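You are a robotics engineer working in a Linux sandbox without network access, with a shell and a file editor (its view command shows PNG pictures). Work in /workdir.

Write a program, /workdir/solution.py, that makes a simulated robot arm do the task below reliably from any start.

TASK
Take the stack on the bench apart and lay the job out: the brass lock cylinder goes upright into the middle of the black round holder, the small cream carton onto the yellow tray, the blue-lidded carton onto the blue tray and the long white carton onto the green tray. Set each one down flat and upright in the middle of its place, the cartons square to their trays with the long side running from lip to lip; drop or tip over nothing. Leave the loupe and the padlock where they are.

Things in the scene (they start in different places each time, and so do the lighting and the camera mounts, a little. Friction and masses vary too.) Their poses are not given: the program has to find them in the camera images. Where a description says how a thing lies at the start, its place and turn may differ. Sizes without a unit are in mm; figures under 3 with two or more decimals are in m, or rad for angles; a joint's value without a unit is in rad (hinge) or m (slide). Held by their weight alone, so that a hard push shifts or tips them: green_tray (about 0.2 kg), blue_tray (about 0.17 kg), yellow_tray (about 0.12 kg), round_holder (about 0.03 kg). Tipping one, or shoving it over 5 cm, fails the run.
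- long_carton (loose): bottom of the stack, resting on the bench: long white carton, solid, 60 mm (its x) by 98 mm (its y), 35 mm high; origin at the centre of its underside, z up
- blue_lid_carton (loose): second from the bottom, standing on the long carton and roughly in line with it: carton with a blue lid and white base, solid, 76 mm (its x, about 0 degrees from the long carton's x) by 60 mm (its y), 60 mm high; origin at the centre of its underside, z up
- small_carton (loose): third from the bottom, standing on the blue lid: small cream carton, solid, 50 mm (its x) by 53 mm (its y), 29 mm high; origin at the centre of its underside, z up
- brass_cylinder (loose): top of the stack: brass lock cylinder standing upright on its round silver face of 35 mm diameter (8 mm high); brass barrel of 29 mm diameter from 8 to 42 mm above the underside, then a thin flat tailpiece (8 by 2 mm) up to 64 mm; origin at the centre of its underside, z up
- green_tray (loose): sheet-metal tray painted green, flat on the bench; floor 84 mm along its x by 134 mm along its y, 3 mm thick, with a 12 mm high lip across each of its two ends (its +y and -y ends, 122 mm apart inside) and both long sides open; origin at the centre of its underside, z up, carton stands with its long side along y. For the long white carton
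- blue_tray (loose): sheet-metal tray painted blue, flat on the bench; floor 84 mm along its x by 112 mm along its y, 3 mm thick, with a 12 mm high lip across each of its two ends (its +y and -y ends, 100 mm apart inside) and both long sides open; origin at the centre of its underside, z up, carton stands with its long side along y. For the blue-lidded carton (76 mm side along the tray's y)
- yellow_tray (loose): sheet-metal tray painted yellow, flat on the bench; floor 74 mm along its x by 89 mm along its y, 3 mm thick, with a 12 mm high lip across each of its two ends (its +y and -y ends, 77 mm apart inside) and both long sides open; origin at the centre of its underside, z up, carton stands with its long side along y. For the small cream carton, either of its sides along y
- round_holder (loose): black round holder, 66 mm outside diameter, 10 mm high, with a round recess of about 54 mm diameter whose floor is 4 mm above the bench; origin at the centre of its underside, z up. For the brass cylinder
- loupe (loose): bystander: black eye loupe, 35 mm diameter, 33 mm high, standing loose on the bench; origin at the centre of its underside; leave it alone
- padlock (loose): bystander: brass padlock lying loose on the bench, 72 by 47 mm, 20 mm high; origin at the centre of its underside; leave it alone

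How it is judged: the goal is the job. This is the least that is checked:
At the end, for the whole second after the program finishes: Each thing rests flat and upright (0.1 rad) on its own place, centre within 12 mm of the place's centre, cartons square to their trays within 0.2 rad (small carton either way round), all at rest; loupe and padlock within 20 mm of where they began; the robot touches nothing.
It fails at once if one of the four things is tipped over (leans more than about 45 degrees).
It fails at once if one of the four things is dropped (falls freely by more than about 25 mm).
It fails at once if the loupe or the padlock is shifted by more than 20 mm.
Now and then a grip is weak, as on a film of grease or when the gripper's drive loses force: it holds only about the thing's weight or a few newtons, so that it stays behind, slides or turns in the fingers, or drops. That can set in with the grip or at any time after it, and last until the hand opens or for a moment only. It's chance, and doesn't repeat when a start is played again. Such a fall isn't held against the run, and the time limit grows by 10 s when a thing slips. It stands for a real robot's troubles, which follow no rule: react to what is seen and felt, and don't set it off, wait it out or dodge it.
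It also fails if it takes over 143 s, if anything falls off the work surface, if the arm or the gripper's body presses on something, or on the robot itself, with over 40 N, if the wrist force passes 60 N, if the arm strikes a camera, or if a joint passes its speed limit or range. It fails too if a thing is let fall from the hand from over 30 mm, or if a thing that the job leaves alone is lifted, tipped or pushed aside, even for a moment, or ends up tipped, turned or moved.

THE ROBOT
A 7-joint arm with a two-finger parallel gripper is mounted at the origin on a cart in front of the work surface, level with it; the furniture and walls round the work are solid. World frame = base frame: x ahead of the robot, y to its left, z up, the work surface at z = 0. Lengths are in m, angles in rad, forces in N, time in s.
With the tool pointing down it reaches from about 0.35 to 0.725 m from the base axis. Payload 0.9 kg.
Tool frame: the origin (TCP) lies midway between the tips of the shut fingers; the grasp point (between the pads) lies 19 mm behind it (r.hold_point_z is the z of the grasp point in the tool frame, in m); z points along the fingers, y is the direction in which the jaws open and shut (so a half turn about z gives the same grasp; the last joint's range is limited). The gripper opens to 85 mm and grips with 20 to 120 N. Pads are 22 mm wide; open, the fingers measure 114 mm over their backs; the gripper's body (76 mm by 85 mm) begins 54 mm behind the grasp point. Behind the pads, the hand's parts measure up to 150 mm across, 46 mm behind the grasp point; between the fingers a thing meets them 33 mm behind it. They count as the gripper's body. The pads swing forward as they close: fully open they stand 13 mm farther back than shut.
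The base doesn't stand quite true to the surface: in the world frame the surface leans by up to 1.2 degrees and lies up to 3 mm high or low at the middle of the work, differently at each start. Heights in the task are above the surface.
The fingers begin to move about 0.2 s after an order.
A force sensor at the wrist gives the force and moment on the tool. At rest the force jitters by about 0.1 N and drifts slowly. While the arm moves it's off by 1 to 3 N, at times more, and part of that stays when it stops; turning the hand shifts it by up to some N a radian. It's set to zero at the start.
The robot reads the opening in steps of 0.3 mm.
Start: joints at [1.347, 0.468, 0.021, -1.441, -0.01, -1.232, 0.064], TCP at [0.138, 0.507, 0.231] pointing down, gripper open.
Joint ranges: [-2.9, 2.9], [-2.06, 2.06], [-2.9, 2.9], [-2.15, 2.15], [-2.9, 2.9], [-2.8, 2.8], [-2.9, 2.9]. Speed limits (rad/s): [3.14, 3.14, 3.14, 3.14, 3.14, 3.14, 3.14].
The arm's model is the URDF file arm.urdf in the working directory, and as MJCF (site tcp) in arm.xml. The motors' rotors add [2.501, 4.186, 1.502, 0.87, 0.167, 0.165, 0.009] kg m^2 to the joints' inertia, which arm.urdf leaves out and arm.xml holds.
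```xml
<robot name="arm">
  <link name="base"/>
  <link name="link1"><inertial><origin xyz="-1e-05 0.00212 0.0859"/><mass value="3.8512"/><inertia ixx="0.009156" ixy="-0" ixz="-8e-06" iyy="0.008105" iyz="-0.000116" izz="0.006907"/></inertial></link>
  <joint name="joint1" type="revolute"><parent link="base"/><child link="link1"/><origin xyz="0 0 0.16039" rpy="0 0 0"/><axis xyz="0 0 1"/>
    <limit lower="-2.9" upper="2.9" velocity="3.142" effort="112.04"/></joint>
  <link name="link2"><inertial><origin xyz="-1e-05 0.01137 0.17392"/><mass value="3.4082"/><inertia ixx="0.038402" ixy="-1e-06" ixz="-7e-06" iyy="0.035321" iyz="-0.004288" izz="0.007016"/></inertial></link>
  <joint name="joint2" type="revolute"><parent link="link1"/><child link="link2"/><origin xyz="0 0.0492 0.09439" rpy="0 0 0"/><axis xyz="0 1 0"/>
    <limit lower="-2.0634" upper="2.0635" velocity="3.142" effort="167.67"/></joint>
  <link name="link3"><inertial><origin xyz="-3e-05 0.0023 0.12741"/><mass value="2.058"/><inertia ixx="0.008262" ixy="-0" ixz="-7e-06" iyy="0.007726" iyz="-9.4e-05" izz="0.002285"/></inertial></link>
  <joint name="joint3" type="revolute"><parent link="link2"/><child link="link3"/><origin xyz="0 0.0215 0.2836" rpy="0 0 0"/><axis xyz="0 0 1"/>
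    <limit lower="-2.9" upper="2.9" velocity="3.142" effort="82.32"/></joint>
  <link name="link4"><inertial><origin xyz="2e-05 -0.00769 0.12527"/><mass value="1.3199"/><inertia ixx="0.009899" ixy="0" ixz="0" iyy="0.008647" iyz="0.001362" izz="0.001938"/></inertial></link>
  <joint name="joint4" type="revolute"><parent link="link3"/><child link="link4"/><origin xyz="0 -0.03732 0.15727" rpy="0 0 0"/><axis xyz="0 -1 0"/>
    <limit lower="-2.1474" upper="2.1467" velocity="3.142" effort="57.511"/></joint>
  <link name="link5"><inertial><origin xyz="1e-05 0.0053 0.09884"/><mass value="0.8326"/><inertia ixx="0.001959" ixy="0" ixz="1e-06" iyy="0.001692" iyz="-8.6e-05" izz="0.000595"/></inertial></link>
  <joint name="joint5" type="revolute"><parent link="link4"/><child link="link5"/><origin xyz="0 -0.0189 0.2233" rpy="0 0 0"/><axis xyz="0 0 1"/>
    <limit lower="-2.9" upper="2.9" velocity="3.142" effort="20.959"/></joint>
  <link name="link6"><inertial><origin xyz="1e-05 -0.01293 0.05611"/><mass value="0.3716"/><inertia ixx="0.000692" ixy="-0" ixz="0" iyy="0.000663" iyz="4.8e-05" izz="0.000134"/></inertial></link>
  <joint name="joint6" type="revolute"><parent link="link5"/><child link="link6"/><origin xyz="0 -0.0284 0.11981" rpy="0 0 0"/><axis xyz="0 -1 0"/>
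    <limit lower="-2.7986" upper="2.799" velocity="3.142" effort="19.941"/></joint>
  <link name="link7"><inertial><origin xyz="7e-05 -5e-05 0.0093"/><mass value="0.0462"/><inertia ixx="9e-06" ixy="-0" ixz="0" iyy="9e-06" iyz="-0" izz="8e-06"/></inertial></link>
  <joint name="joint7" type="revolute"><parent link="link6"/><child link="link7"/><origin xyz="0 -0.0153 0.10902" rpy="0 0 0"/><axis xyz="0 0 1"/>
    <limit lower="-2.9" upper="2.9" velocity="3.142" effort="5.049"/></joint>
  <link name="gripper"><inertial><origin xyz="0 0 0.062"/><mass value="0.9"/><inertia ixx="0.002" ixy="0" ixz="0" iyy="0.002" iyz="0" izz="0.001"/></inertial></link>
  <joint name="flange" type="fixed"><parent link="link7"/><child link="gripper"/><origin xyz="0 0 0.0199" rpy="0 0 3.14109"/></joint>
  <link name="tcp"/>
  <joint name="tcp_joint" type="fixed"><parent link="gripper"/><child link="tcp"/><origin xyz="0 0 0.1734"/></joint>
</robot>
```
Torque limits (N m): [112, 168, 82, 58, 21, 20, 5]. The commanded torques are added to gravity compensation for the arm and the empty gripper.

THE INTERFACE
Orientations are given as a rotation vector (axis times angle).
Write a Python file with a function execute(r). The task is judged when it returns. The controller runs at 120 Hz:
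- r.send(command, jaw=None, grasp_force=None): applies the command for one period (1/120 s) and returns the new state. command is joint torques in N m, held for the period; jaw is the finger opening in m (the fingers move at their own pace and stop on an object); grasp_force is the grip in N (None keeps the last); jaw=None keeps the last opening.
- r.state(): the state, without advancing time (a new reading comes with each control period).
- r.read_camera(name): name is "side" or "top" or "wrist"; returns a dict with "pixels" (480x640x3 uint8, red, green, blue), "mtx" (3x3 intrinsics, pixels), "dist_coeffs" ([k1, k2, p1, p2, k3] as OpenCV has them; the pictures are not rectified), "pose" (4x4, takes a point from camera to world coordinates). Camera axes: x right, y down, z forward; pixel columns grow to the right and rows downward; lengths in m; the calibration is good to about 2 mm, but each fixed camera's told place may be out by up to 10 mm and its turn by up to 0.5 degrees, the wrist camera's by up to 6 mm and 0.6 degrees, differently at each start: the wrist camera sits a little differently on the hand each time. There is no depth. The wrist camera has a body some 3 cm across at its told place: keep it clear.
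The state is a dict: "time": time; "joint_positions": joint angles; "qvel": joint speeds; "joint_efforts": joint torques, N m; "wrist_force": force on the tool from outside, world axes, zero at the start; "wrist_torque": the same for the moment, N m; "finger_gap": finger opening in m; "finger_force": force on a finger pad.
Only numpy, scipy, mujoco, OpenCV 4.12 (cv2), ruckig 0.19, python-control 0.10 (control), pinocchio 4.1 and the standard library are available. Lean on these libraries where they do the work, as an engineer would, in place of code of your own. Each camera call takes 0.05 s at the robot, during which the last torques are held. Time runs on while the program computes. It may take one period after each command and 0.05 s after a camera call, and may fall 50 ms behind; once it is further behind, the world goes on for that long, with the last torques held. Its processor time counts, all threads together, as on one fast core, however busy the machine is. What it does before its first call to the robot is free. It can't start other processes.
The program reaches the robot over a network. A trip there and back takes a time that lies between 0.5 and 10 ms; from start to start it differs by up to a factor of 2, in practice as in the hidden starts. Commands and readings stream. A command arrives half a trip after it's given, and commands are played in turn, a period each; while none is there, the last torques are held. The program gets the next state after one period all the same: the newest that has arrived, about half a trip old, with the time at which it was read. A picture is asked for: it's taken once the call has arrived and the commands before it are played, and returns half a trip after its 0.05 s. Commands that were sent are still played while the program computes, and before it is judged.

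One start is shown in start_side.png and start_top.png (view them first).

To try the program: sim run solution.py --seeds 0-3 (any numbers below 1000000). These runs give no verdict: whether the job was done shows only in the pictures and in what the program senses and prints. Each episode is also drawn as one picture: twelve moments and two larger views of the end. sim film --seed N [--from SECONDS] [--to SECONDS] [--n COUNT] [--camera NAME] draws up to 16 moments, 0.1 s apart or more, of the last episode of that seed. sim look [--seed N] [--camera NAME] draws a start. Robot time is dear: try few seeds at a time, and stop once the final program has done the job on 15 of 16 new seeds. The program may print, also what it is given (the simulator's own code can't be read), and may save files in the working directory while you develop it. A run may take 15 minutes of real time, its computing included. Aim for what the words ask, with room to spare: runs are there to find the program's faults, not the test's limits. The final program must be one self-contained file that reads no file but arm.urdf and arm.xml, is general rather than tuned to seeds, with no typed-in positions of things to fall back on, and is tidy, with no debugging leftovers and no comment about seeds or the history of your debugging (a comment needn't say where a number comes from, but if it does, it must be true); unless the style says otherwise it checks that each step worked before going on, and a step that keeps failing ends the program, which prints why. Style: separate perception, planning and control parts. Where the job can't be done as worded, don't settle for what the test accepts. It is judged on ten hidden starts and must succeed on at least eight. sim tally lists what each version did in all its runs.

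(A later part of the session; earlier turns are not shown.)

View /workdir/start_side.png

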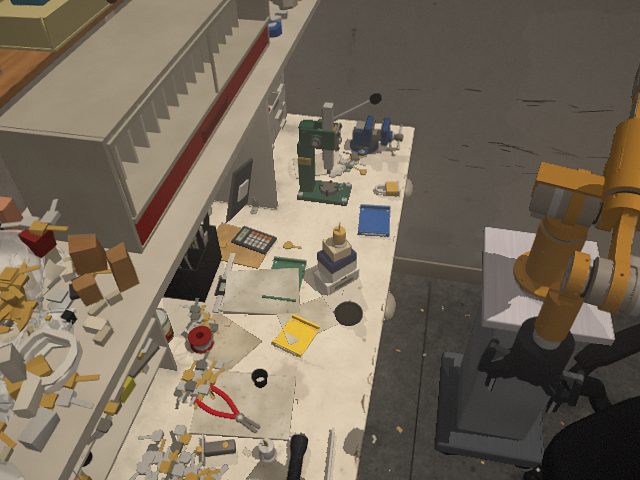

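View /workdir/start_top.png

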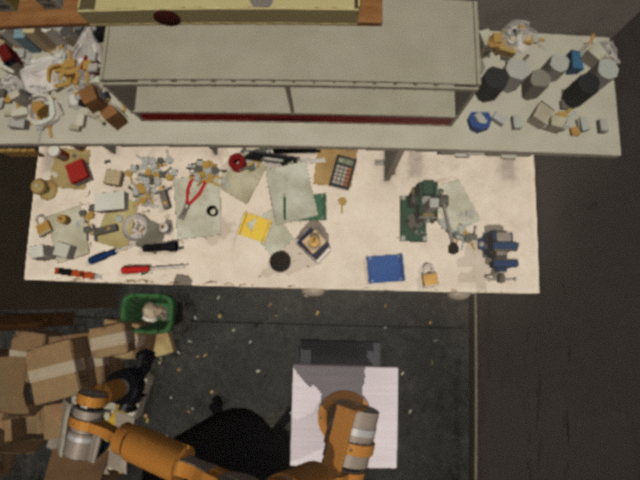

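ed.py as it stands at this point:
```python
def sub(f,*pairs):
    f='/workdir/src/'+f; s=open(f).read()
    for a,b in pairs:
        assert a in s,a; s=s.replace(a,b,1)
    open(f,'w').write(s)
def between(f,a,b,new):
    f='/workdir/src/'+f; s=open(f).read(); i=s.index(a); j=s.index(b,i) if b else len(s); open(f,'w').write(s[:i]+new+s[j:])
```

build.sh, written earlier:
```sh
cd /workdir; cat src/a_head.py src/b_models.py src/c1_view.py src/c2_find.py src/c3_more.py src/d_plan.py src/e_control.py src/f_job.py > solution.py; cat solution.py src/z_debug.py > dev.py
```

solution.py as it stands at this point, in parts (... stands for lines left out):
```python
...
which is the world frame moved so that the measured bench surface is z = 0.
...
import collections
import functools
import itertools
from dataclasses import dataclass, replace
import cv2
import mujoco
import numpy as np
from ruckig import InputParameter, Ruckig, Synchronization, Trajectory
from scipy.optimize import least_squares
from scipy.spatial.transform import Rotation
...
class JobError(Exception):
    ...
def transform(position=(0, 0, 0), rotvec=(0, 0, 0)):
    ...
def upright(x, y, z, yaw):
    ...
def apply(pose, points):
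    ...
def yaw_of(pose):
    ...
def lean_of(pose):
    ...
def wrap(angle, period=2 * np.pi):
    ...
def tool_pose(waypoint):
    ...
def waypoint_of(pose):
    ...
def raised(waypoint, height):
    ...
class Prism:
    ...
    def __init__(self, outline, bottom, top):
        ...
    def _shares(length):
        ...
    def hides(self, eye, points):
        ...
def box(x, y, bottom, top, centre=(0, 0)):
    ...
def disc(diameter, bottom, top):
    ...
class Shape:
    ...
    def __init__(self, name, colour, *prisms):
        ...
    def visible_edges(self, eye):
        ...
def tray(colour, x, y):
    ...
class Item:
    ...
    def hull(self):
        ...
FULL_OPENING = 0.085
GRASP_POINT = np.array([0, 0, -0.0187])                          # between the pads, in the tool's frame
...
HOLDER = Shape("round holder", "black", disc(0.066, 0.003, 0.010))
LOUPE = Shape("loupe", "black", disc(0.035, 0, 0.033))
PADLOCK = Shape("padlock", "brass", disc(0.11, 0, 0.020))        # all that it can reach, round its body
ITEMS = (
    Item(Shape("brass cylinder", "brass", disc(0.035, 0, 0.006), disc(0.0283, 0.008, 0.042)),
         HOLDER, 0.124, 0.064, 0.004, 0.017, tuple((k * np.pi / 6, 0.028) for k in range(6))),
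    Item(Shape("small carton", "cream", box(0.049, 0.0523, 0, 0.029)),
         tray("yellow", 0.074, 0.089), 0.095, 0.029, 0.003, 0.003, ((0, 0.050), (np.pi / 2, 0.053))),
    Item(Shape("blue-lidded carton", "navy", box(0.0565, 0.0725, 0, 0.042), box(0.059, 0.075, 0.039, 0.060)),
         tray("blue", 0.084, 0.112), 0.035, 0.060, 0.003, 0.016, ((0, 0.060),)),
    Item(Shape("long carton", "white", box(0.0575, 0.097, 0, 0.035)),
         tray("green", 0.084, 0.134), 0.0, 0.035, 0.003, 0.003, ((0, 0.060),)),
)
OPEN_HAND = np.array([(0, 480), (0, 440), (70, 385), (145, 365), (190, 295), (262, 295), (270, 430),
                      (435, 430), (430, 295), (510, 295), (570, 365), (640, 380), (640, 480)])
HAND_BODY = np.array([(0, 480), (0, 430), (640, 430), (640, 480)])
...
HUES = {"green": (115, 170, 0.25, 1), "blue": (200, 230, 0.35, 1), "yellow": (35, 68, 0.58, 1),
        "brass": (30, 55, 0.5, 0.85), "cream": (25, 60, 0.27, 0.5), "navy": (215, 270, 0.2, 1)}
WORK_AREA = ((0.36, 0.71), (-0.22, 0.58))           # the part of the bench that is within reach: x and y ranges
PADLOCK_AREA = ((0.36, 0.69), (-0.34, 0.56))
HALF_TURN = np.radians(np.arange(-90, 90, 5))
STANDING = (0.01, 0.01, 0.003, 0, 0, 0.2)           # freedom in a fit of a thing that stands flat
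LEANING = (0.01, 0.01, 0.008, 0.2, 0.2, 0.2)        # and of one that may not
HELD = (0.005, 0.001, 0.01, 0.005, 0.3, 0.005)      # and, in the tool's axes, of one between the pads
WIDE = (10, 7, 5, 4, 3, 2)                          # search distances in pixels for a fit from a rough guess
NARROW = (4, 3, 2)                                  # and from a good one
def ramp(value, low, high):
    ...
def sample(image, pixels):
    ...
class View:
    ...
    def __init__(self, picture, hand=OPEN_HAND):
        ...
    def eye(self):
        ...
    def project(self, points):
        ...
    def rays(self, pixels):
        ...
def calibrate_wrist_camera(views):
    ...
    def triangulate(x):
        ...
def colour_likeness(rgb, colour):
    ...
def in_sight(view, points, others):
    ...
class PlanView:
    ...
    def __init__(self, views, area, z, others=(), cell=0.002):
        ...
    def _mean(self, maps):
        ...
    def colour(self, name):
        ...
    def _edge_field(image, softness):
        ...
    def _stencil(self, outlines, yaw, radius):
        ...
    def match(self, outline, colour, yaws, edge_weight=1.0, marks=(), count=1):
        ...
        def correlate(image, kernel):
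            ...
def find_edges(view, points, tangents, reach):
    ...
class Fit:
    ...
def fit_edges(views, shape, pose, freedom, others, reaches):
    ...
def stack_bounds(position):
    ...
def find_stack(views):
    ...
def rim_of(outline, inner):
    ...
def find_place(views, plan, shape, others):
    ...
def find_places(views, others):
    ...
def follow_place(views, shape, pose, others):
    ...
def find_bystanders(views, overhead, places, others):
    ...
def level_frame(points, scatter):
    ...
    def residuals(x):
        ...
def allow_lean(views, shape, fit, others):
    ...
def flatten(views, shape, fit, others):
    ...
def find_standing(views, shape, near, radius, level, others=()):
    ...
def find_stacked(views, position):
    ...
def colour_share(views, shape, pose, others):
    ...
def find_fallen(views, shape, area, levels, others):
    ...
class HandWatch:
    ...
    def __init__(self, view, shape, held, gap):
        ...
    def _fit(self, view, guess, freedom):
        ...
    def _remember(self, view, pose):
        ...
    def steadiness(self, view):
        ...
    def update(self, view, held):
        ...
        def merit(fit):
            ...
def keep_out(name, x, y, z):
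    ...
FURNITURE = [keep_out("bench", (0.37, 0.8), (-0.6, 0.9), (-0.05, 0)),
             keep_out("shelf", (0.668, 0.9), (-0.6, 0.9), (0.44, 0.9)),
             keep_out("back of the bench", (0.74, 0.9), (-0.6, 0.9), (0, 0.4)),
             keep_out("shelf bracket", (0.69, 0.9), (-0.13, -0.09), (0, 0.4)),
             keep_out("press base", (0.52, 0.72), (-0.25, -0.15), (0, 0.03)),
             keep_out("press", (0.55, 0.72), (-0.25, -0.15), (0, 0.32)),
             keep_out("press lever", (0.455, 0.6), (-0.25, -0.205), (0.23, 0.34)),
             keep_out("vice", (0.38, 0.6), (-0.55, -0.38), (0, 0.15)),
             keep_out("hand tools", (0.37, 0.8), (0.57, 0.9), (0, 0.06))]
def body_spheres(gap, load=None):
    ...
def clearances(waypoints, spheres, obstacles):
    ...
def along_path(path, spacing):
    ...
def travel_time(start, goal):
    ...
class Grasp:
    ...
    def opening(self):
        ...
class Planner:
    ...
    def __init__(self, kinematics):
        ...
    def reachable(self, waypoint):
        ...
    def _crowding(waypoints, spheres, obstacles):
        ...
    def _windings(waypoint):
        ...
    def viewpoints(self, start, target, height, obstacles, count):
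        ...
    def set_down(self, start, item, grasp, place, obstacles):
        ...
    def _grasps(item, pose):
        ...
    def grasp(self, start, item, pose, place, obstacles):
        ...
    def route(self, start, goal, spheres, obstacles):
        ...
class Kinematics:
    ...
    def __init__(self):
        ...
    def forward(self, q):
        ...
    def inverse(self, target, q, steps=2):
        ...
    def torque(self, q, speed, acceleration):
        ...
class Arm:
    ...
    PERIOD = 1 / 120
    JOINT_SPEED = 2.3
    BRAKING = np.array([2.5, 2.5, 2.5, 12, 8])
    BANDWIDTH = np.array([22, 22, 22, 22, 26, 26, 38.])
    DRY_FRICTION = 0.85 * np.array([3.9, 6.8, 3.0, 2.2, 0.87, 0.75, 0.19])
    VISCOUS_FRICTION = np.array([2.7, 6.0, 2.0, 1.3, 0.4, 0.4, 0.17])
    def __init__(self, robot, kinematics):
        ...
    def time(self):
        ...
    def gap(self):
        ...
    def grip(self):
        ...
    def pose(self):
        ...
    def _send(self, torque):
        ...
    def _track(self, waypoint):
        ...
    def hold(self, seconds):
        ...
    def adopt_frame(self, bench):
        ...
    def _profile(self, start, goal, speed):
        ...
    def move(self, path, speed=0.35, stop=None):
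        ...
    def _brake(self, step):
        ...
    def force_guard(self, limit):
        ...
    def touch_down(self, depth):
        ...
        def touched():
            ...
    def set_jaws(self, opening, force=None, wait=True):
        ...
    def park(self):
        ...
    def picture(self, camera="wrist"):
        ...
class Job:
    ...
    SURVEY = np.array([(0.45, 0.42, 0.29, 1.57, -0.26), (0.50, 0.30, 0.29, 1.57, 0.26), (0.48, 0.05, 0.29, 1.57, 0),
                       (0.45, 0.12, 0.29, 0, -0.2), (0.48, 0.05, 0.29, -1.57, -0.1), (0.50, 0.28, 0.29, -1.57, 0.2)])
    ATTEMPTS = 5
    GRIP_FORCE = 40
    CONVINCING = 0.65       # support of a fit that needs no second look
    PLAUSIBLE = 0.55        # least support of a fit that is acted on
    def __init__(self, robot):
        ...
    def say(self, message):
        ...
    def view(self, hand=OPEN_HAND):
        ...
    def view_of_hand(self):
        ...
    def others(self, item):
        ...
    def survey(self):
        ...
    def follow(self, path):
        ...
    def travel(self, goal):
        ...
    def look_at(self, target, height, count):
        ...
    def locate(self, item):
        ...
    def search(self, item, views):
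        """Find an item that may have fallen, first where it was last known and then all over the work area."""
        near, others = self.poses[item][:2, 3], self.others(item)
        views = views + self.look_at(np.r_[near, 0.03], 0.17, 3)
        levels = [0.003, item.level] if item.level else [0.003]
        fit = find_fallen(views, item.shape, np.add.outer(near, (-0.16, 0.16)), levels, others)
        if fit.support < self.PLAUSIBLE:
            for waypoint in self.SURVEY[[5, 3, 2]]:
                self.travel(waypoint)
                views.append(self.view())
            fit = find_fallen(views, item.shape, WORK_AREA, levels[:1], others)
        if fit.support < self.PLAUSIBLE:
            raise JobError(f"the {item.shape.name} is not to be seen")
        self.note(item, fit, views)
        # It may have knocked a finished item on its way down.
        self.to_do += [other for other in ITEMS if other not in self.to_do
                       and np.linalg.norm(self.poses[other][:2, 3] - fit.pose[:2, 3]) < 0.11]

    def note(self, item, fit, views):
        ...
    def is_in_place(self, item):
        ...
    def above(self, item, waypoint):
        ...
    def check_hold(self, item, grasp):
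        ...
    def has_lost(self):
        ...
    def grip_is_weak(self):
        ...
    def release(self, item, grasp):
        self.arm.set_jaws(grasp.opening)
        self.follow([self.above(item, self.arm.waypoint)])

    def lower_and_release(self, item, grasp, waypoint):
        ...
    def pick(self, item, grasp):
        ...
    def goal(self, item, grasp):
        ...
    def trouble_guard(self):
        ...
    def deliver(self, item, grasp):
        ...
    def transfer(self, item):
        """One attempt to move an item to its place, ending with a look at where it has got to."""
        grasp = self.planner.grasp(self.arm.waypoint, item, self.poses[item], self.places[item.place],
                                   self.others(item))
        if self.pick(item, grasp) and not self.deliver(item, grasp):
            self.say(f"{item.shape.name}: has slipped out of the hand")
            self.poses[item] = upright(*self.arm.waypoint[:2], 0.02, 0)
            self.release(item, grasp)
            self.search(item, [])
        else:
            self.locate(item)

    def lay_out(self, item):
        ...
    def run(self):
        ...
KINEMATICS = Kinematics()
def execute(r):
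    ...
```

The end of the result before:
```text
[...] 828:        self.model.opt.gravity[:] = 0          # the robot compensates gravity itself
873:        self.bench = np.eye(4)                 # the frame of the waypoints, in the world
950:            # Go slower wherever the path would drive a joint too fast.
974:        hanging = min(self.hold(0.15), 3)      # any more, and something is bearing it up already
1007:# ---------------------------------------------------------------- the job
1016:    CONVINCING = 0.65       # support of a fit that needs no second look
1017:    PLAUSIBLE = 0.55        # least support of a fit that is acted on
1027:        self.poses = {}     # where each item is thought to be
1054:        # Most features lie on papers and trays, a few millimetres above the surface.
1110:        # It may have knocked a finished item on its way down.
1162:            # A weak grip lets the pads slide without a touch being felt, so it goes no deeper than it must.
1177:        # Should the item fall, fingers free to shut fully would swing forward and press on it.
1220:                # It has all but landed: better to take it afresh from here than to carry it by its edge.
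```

```bash
cd /workdir; python - <<'E'
from ed import *
between('f_job.py','        # It may have knocked','\n    def note','')
sub('f_job.py',('''            self.search(item, [])
''','''            self.search(item, [])
            # It may have knocked a finished item on its way down.
            self.to_do += [other for other in ITEMS if other not in self.to_do
                           and np.linalg.norm(self.poses[other][:2, 3] - self.poses[item][:2, 3]) < 0.11]
'''),('''        self.arm.set_jaws(grasp.opening)
        self.follow([self.above(item, self.arm.waypoint)])
''','''        """Open the fingers and withdraw upwards."""
        for _ in range(self.ATTEMPTS):
            self.arm.set_jaws(grasp.opening)
            if self.arm.gap > (grasp.width + grasp.opening) / 2:
                self.follow([self.above(item, self.arm.waypoint)])
                return
        raise JobError("the fingers do not open")
'''))
E
sh build.sh; sim run solution.py --seeds 100-107
```

```text
seed 100: ran (11.05 s, 0.69 s of it while the program computed)
  peaks (forces smoothed over 0.04 s; joint_speed as a share of its limit): {'wrist_N': 1.08, 'joint_speed': 0.66}
  printed:
       8.9 s  stopped: the stack is not to be seen
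seed 101: ran (29.13 s, 3.37 s of it while the program computed)
  peaks (forces smoothed over 0.04 s; joint_speed as a share of its limit): {'wrist_N': 8.47, 'joint_speed': 0.66}
  printed:
      24.6 s  brass cylinder: stands 0.5 mm from the middle of the round holder
      27.5 s  stopped: no grasp of the small carton is clear and within reach
seed 102: ran (70.22 s, 4.63 s of it while the program computed)
  peaks (forces smoothed over 0.04 s; joint_speed as a share of its limit): {'wrist_N': 11.38, 'joint_speed': 0.66}
  printed:
      26.5 s  brass cylinder: stands 0.3 mm from the middle of the round holder
      40.3 s  small carton: stands 0.4 mm from the middle of the yellow tray, 0.002 rad off square
      54.0 s  blue-lidded carton: stands 0.6 mm from the middle of the blue tray, 0.005 rad off square
      68.5 s  long carton: stands 0.9 mm from the middle of the green tray, 0.001 rad off square
      68.5 s  done: all four things are in their places
seed 103: ran (67.57 s, 4.56 s of it while the program computed)
  peaks (forces smoothed over 0.04 s; joint_speed as a share of its limit): {'wrist_N': 17.51, 'joint_speed': 0.66}
  printed:
      25.3 s  brass cylinder: stands 0.5 mm from the middle of the round holder
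      40.1 s  small carton: stands 0.4 mm from the middle of the yellow tray, 0.010 rad off square
      53.7 s  blue-lidded carton: stands 0.4 mm from the middle of the blue tray, 0.002 rad off square
      65.9 s  long carton: stands 0.5 mm from the middle of the green tray, 0.014 rad off square
      65.9 s  done: all four things are in their places
seed 104: ran (71.64 s, 4.83 s of it while the program computed)
  peaks (forces smoothed over 0.04 s; joint_speed as a share of its limit): {'wrist_N': 10.85, 'joint_speed': 0.66}
  printed:
      29.3 s  brass cylinder: stands 0.0 mm from the middle of the round holder
      43.6 s  small carton: stands 0.7 mm from the middle of the yellow tray, 0.000 rad off square
      57.0 s  blue-lidded carton: stands 0.1 mm from the middle of the blue tray, 0.000 rad off square
      70.0 s  long carton: stands 1.2 mm from the middle of the green tray, 0.001 rad off square
      70.0 s  done: all four things are in their places
seed 105: ran (66.05 s, 4.56 s of it while the program computed)
  peaks (forces smoothed over 0.04 s; joint_speed as a share of its limit): {'wrist_N': 17.88, 'joint_speed': 0.66}
  printed:
      24.4 s  brass cylinder: stands 0.2 mm from the middle of the round holder
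      37.6 s  small carton: stands 0.9 mm from the middle of the yellow tray, 0.015 rad off square
      51.2 s  blue-lidded carton: stands 0.5 mm from the middle of the blue tray, 0.004 rad off square
      64.4 s  long carton: stands 0.6 mm from the middle of the green tray, 0.001 rad off square
      64.4 s  done: all four things are in their places
seed 106: ran (69.64 s, 4.87 s of it while the program computed)
  peaks (forces smoothed over 0.04 s; joint_speed as a share of its limit): {'wrist_N': 13.89, 'joint_speed': 0.66}
  printed:
      24.8 s  brass cylinder: stands 0.1 mm from the middle of the round holder
      38.2 s  small carton: stands 0.4 mm from the middle of the yellow tray, 0.005 rad off square
      53.5 s  blue-lidded carton: stands 1.9 mm from the middle of the blue tray, 0.004 rad off square
      67.8 s  long carton: stands 1.4 mm from the middle of the green tray, 0.004 rad off square
      67.8 s  done: all four things are in their places
seed 107: ran (69.34 s, 4.33 s of it while the program computed)
  peaks (forces smoothed over 0.04 s; joint_speed as a share of its limit): {'wrist_N': 9.59, 'joint_speed': 0.66}
  printed:
      26.1 s  brass cylinder: stands 0.5 mm from the middle of the round holder
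      35.0 s  small carton: has slipped about 6 mm in the fingers
      40.0 s  small carton: stands 0.3 mm from the middle of the yellow tray, 0.001 rad off square
      54.1 s  blue-lidded carton: stands 0.8 mm from the middle of the blue tray, 0.003 rad off square
      67.7 s  long carton: stands 1.5 mm from the middle of the green tray, 0.002 rad off square
      67.7 s  done: all four things are in their places
seed 100 drawn, picture: /workdir/pics/film_49_100.png
seed 101 drawn, picture: /workdir/pics/film_49_101.png
seed 102 drawn, picture: /workdir/pics/film_49_102.png
seed 103 drawn, picture: /workdir/pics/film_49_103.png
seed 104 drawn, picture: /workdir/pics/film_49_104.png
seed 105 drawn, picture: /workdir/pics/film_49_105.png
seed 106 drawn, picture: /workdir/pics/film_49_106.png
seed 107 drawn, picture: /workdir/pics/film_49_107.png
8 run
```

```bash
cd /workdir; sim run dev.py --seeds 100-101 | tee o1; cat > m.py <<'E'
exec(open('off.py').read())
import re
a,b=re.findall(r'data/r_\d+.pkl',open('o1').read());ims=[]
for fn,V,F in surveys():
    if fn==a:
        ims+=[v.pixels[...,::-1] for v in V+F]
        hi=PlanView(V+F,WORK_AREA,.158,cell=.004).colour('brass');lo=PlanView(V+F,WORK_AREA,.09,cell=.004).colour('navy')
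        ims.append(cv2.resize((np.dstack([lo,hi,hi])*255).astype('u1').transpose(1,0,2)[::-1,::-1],(640,480)))
c=pickle.load(open(b,'rb'))['calls'][-1];print(c['pose'],{k:(p[:3,3],yaw_of(p)) for k,p in {**c['places'],**c['poses']}.items()},[p[:2,3] for p in c['by']])
ims.append(pickle.load(open(b,'rb'))['pics'][0]['pixels'][...,::-1])
cv2.imwrite('v.png',grid(ims,3))
E
python m.py
```

View /workdir/v.png

```text
seed 100: ran (10.9 s, 0.54 s of it while the program computed)
  peaks (forces smoothed over 0.04 s; joint_speed as a share of its limit): {'wrist_N': 1.08, 'joint_speed': 0.66}
  printed:
       8.9 s  stopped: the stack is not to be seen
    /workdir/data/r_218867132.pkl
seed 101: ran (28.67 s, 2.9 s of it while the program computed)
  peaks (forces smoothed over 0.04 s; joint_speed as a share of its limit): {'wrist_N': 8.49, 'joint_speed': 0.66}
  printed:
          . touch True at 1.1 mm
      24.1 s  brass cylinder: stands 0.5 mm from the middle of the round holder
      27.0 s  stopped: no grasp of the small carton is clear and within reach
    /workdir/data/r_218887435.pkl
seed 100 drawn, picture: /workdir/pics/film_51_100.png
seed 101 drawn, picture: /workdir/pics/film_51_101.png
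2 run
[[ 0.131  0.991  0.     0.442]
 [-0.991  0.131  0.     0.271]
 [ 0.     0.     1.     0.098]
 [ 0.     0.     0.     1.   ]] {'round holder': (array([0.575, 0.31 , 0.   ]), np.float64(-0.0011683137815375472)), 'yellow tray': (array([ 0.452, -0.191,  0.   ]), np.float64(0.04676583840688522)), 'blue tray': (array([ 0.526, -0.042,  0.   ]), np.float64(0.11050610486790001)), 'green tray': (array([0.521, 0.125, 0.   ]), np.float64(-0.08141346260915654)), 'brass cylinder': (array([0.576, 0.31 , 0.006]), np.float64(-0.008064943166806183)), 'small carton': (array([0.442, 0.271, 0.095]), np.float64(-1.44551974435934)), 'blue-lidded carton': (array([0.441, 0.269, 0.035]), np.float64(-0.010060859572374264)), 'long carton': (array([0.443, 0.271, 0.   ]), np.float64(-0.032131481831588135))} [array([0.596, 0.412]), array([ 0.456, -0.31 ])]
```

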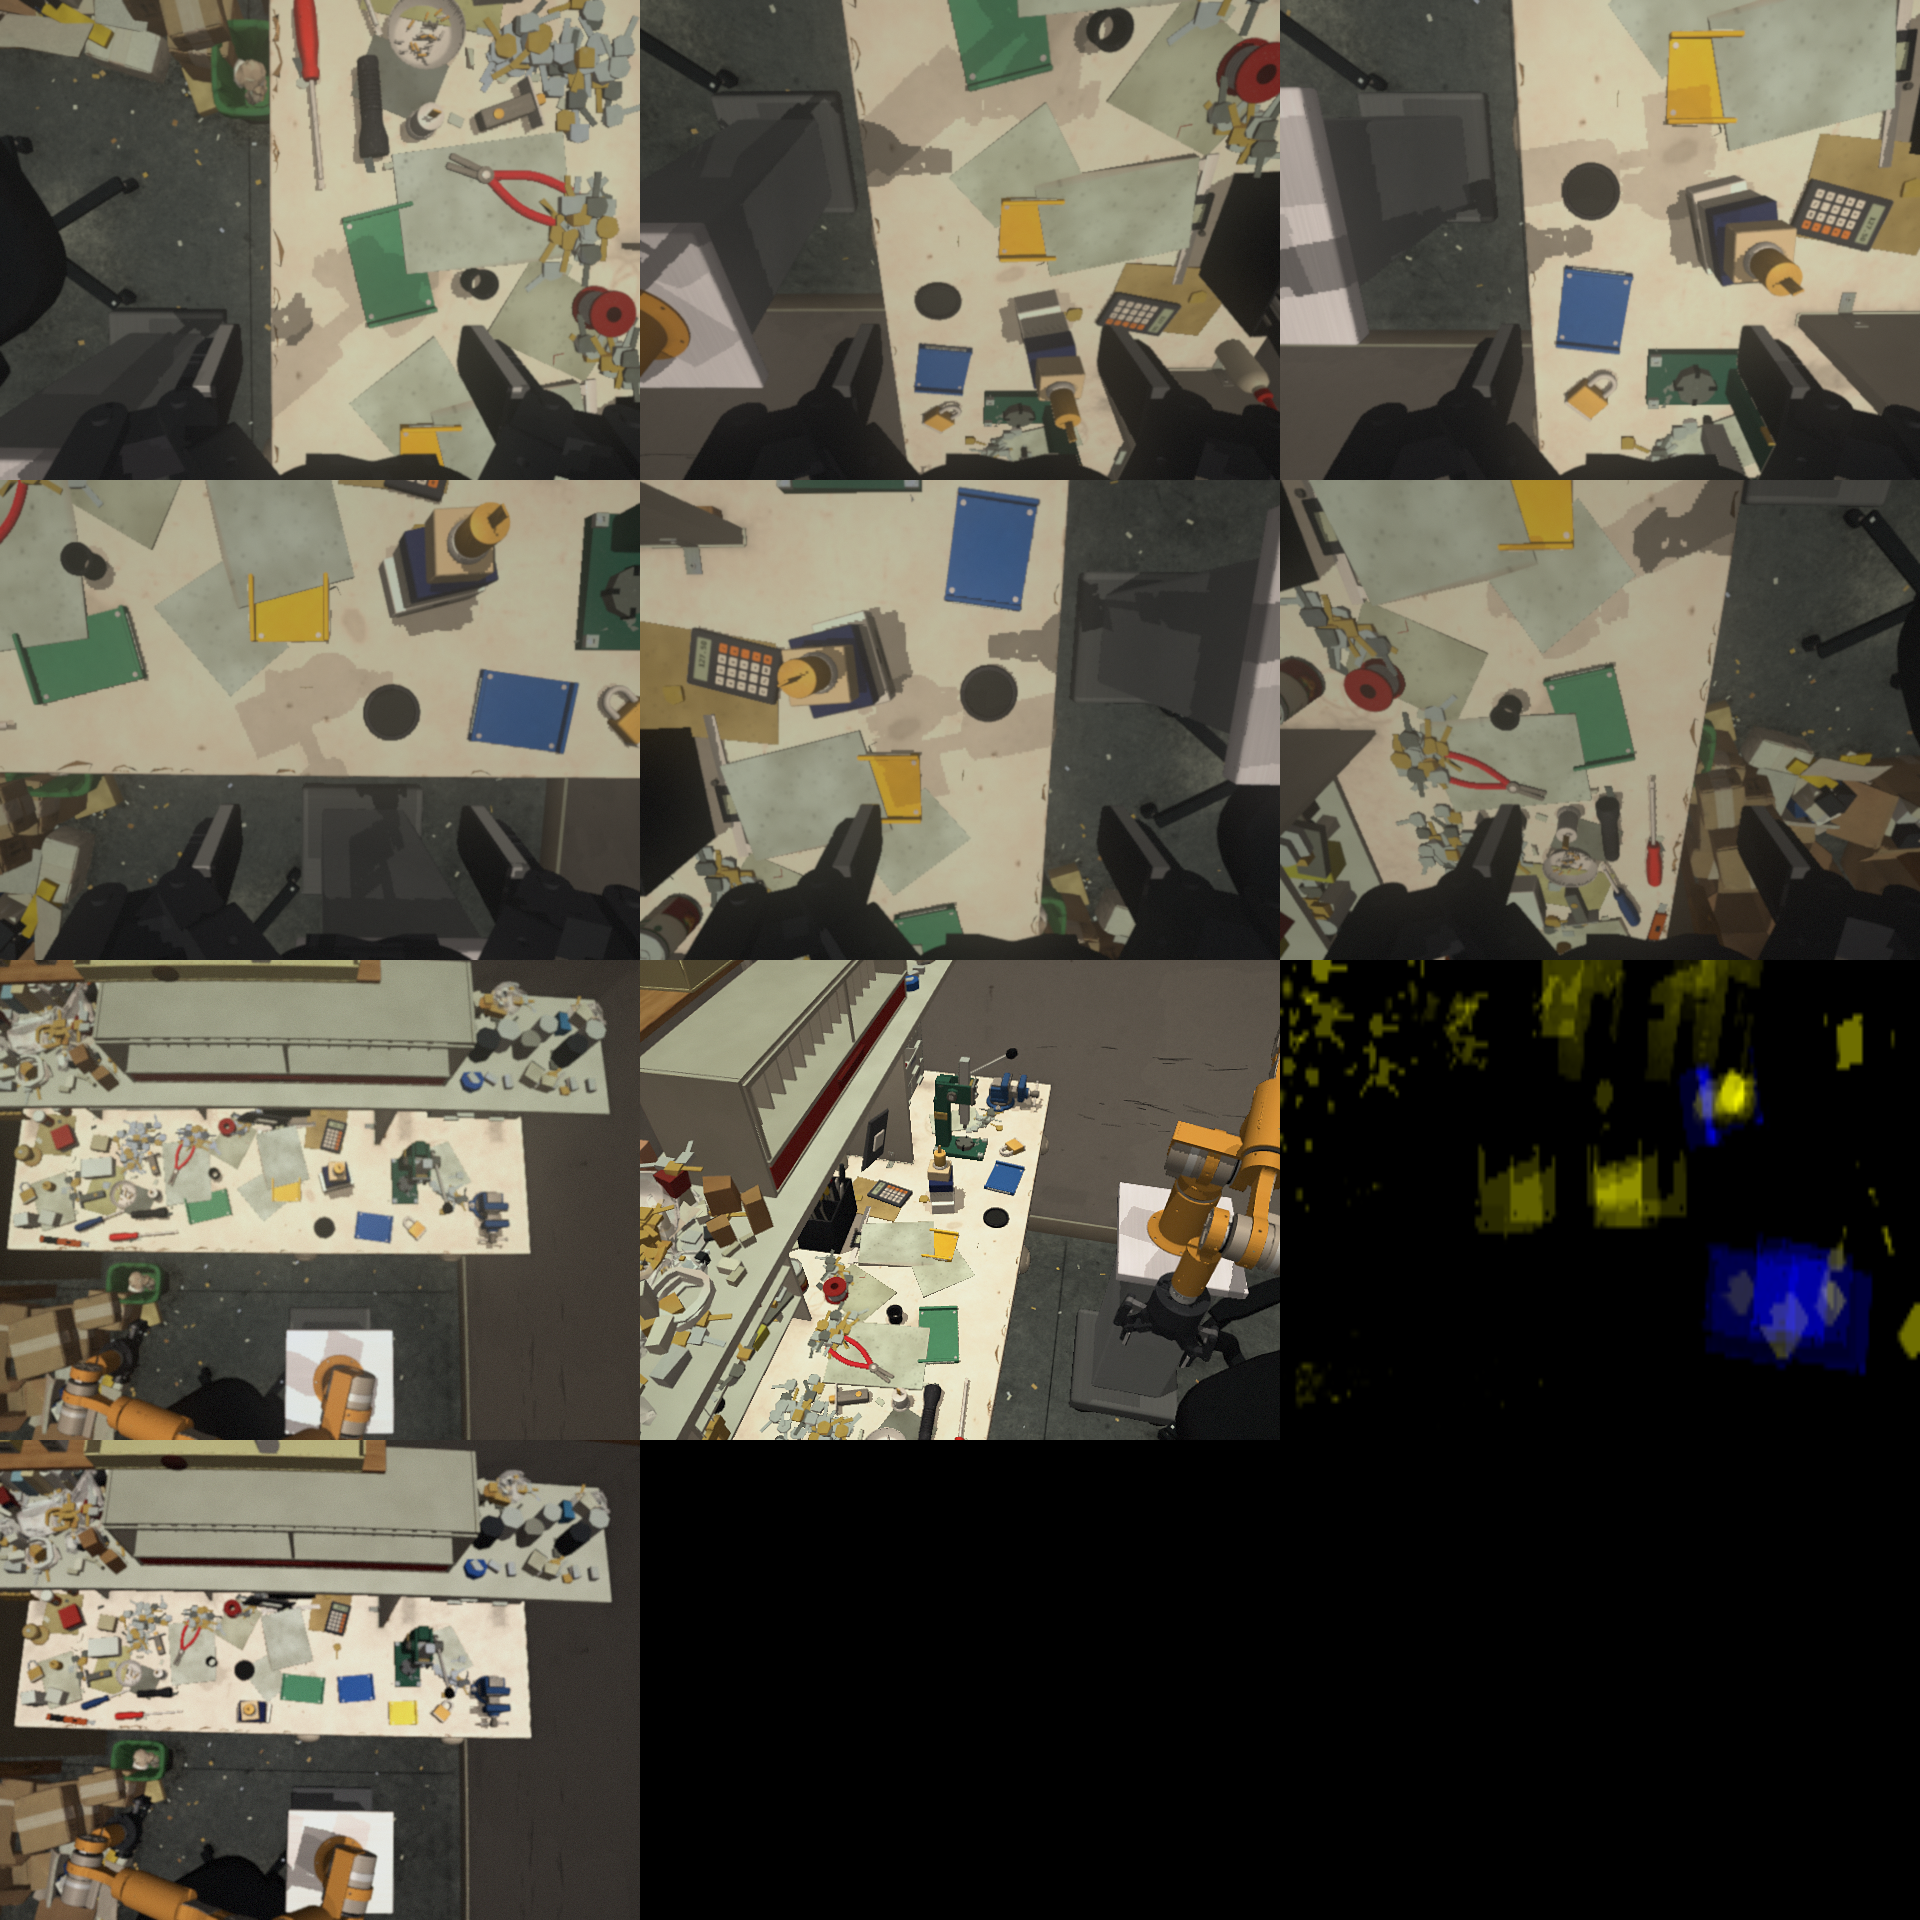

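```bash
cd /workdir; mkdir -p looks; time (for s in $(seq 2000 2139); do f=$(sim look --seed $s --camera top | awk '{print $2}'); mv $f looks/$s.png; done); cat > m.py <<'E'
exec(open('off.py').read())
import matplotlib.pyplot as plt
fn,V,F=next(surveys());ref=F[0];sift=cv2.SIFT_create(contrastThreshold=.02)
m=np.zeros((480,640),'u1');cv2.fillPoly(m,[ref.project(np.array([[.37,-.55,0],[.8,-.55,0],[.8,1,0],[.37,1,0]])).astype(int)],1)
k0,d0=sift.detectAndCompute(cv2.cvtColor(ref.pixels,cv2.COLOR_RGB2GRAY),m);R={}
for f in sorted(glob.glob('looks/*')):
    im=cv2.imread(f)[...,::-1].copy();k,d=sift.detectAndCompute(cv2.cvtColor(im,cv2.COLOR_RGB2GRAY),None)
    M=[a for a,b in cv2.BFMatcher().knnMatch(d0,d,k=2) if a.distance<.75*b.distance]
    H,_=cv2.findHomography(np.array([k[a.trainIdx].pt for a in M]),np.array([k0[a.queryIdx].pt for a in M]),cv2.RANSAC,1.5)
    v=View(dict(pixels=cv2.warpPerspective(im,H,(640,480)),pose=ref.pose,mtx=ref.matrix,dist_coeffs=ref.distortion),None)
    A=((.375,.74),(-.38,.66));p=PlanView([v],A,.008,cell=.003);r=[]
    for i in ITEMS:
        o=i.place.prisms[0].outline
        r+=p.match(o,i.place.colour,[0],1,rim_of(o,.82)) if i.place.is_round else p.match(o,i.place.colour,HALF_TURN,.6,[l.outline for l in i.place.prisms[1:]])
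    q=PlanView([v],A,.1,cell=.003);br=cv2.blur(np.maximum(q.colour('brass'),q.colour('cream')),(12,12));L=q.layers[0].astype(float)
    nv=cv2.blur(((L[...,2]>L[...,0]+3)&(L[...,2]>L[...,1])&(L[...,1]<L[...,0]+12)&(L.max(2)<90)).astype('f4'),(27,27))
    r.append((*q.points[np.unravel_index((br*nv).argmax(),br.shape)][:2],0));R[f[6:10]]=r
A=np.array(list(R.values()));pickle.dump(R,open('lay.pkl','wb'));plt.figure(figsize=(16,7))
for k,c in enumerate('kybgr'):
    plt.scatter(-A[:,k,1],A[:,k,0],c=c);print(c,np.percentile(A[:,k],[0,2,98,100],axis=0).T.round(3).tolist())
    for s,a in zip(R,A[:,k]):
        if a[1]<-.15 or a[0]>.635 or a[1]>.47: plt.text(-a[1],a[0],s,size=8)
plt.grid();plt.axis('equal');plt.tight_layout();plt.savefig('v.png')
E
OMP_NUM_THREADS=1 python m.py
```

View /workdir/v.png

```text
k [[0.435, 0.438, 0.64, 0.645], [-0.206, -0.185, 0.442, 0.466], [0.0, 0.0, 0.0, 0.0]]
y [[0.435, 0.444, 0.639, 0.645], [-0.23, -0.18, 0.443, 0.448], [-0.262, -0.262, 0.262, 0.873]]
b [[0.438, 0.446, 0.633, 0.642], [-0.224, -0.174, 0.43, 0.442], [-1.571, -0.262, 0.262, 0.262]]
g [[0.441, 0.443, 0.636, 0.642], [-0.221, -0.201, 0.407, 0.421], [-1.571, -0.262, 0.262, 0.262]]
r [[0.375, 0.452, 0.614, 0.642], [-0.38, -0.096, 0.421, 0.433], [0.0, 0.0, 0.0, 0.0]]

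real	5m39.930s
user	0m4.225s
sys	0m1.119s
```

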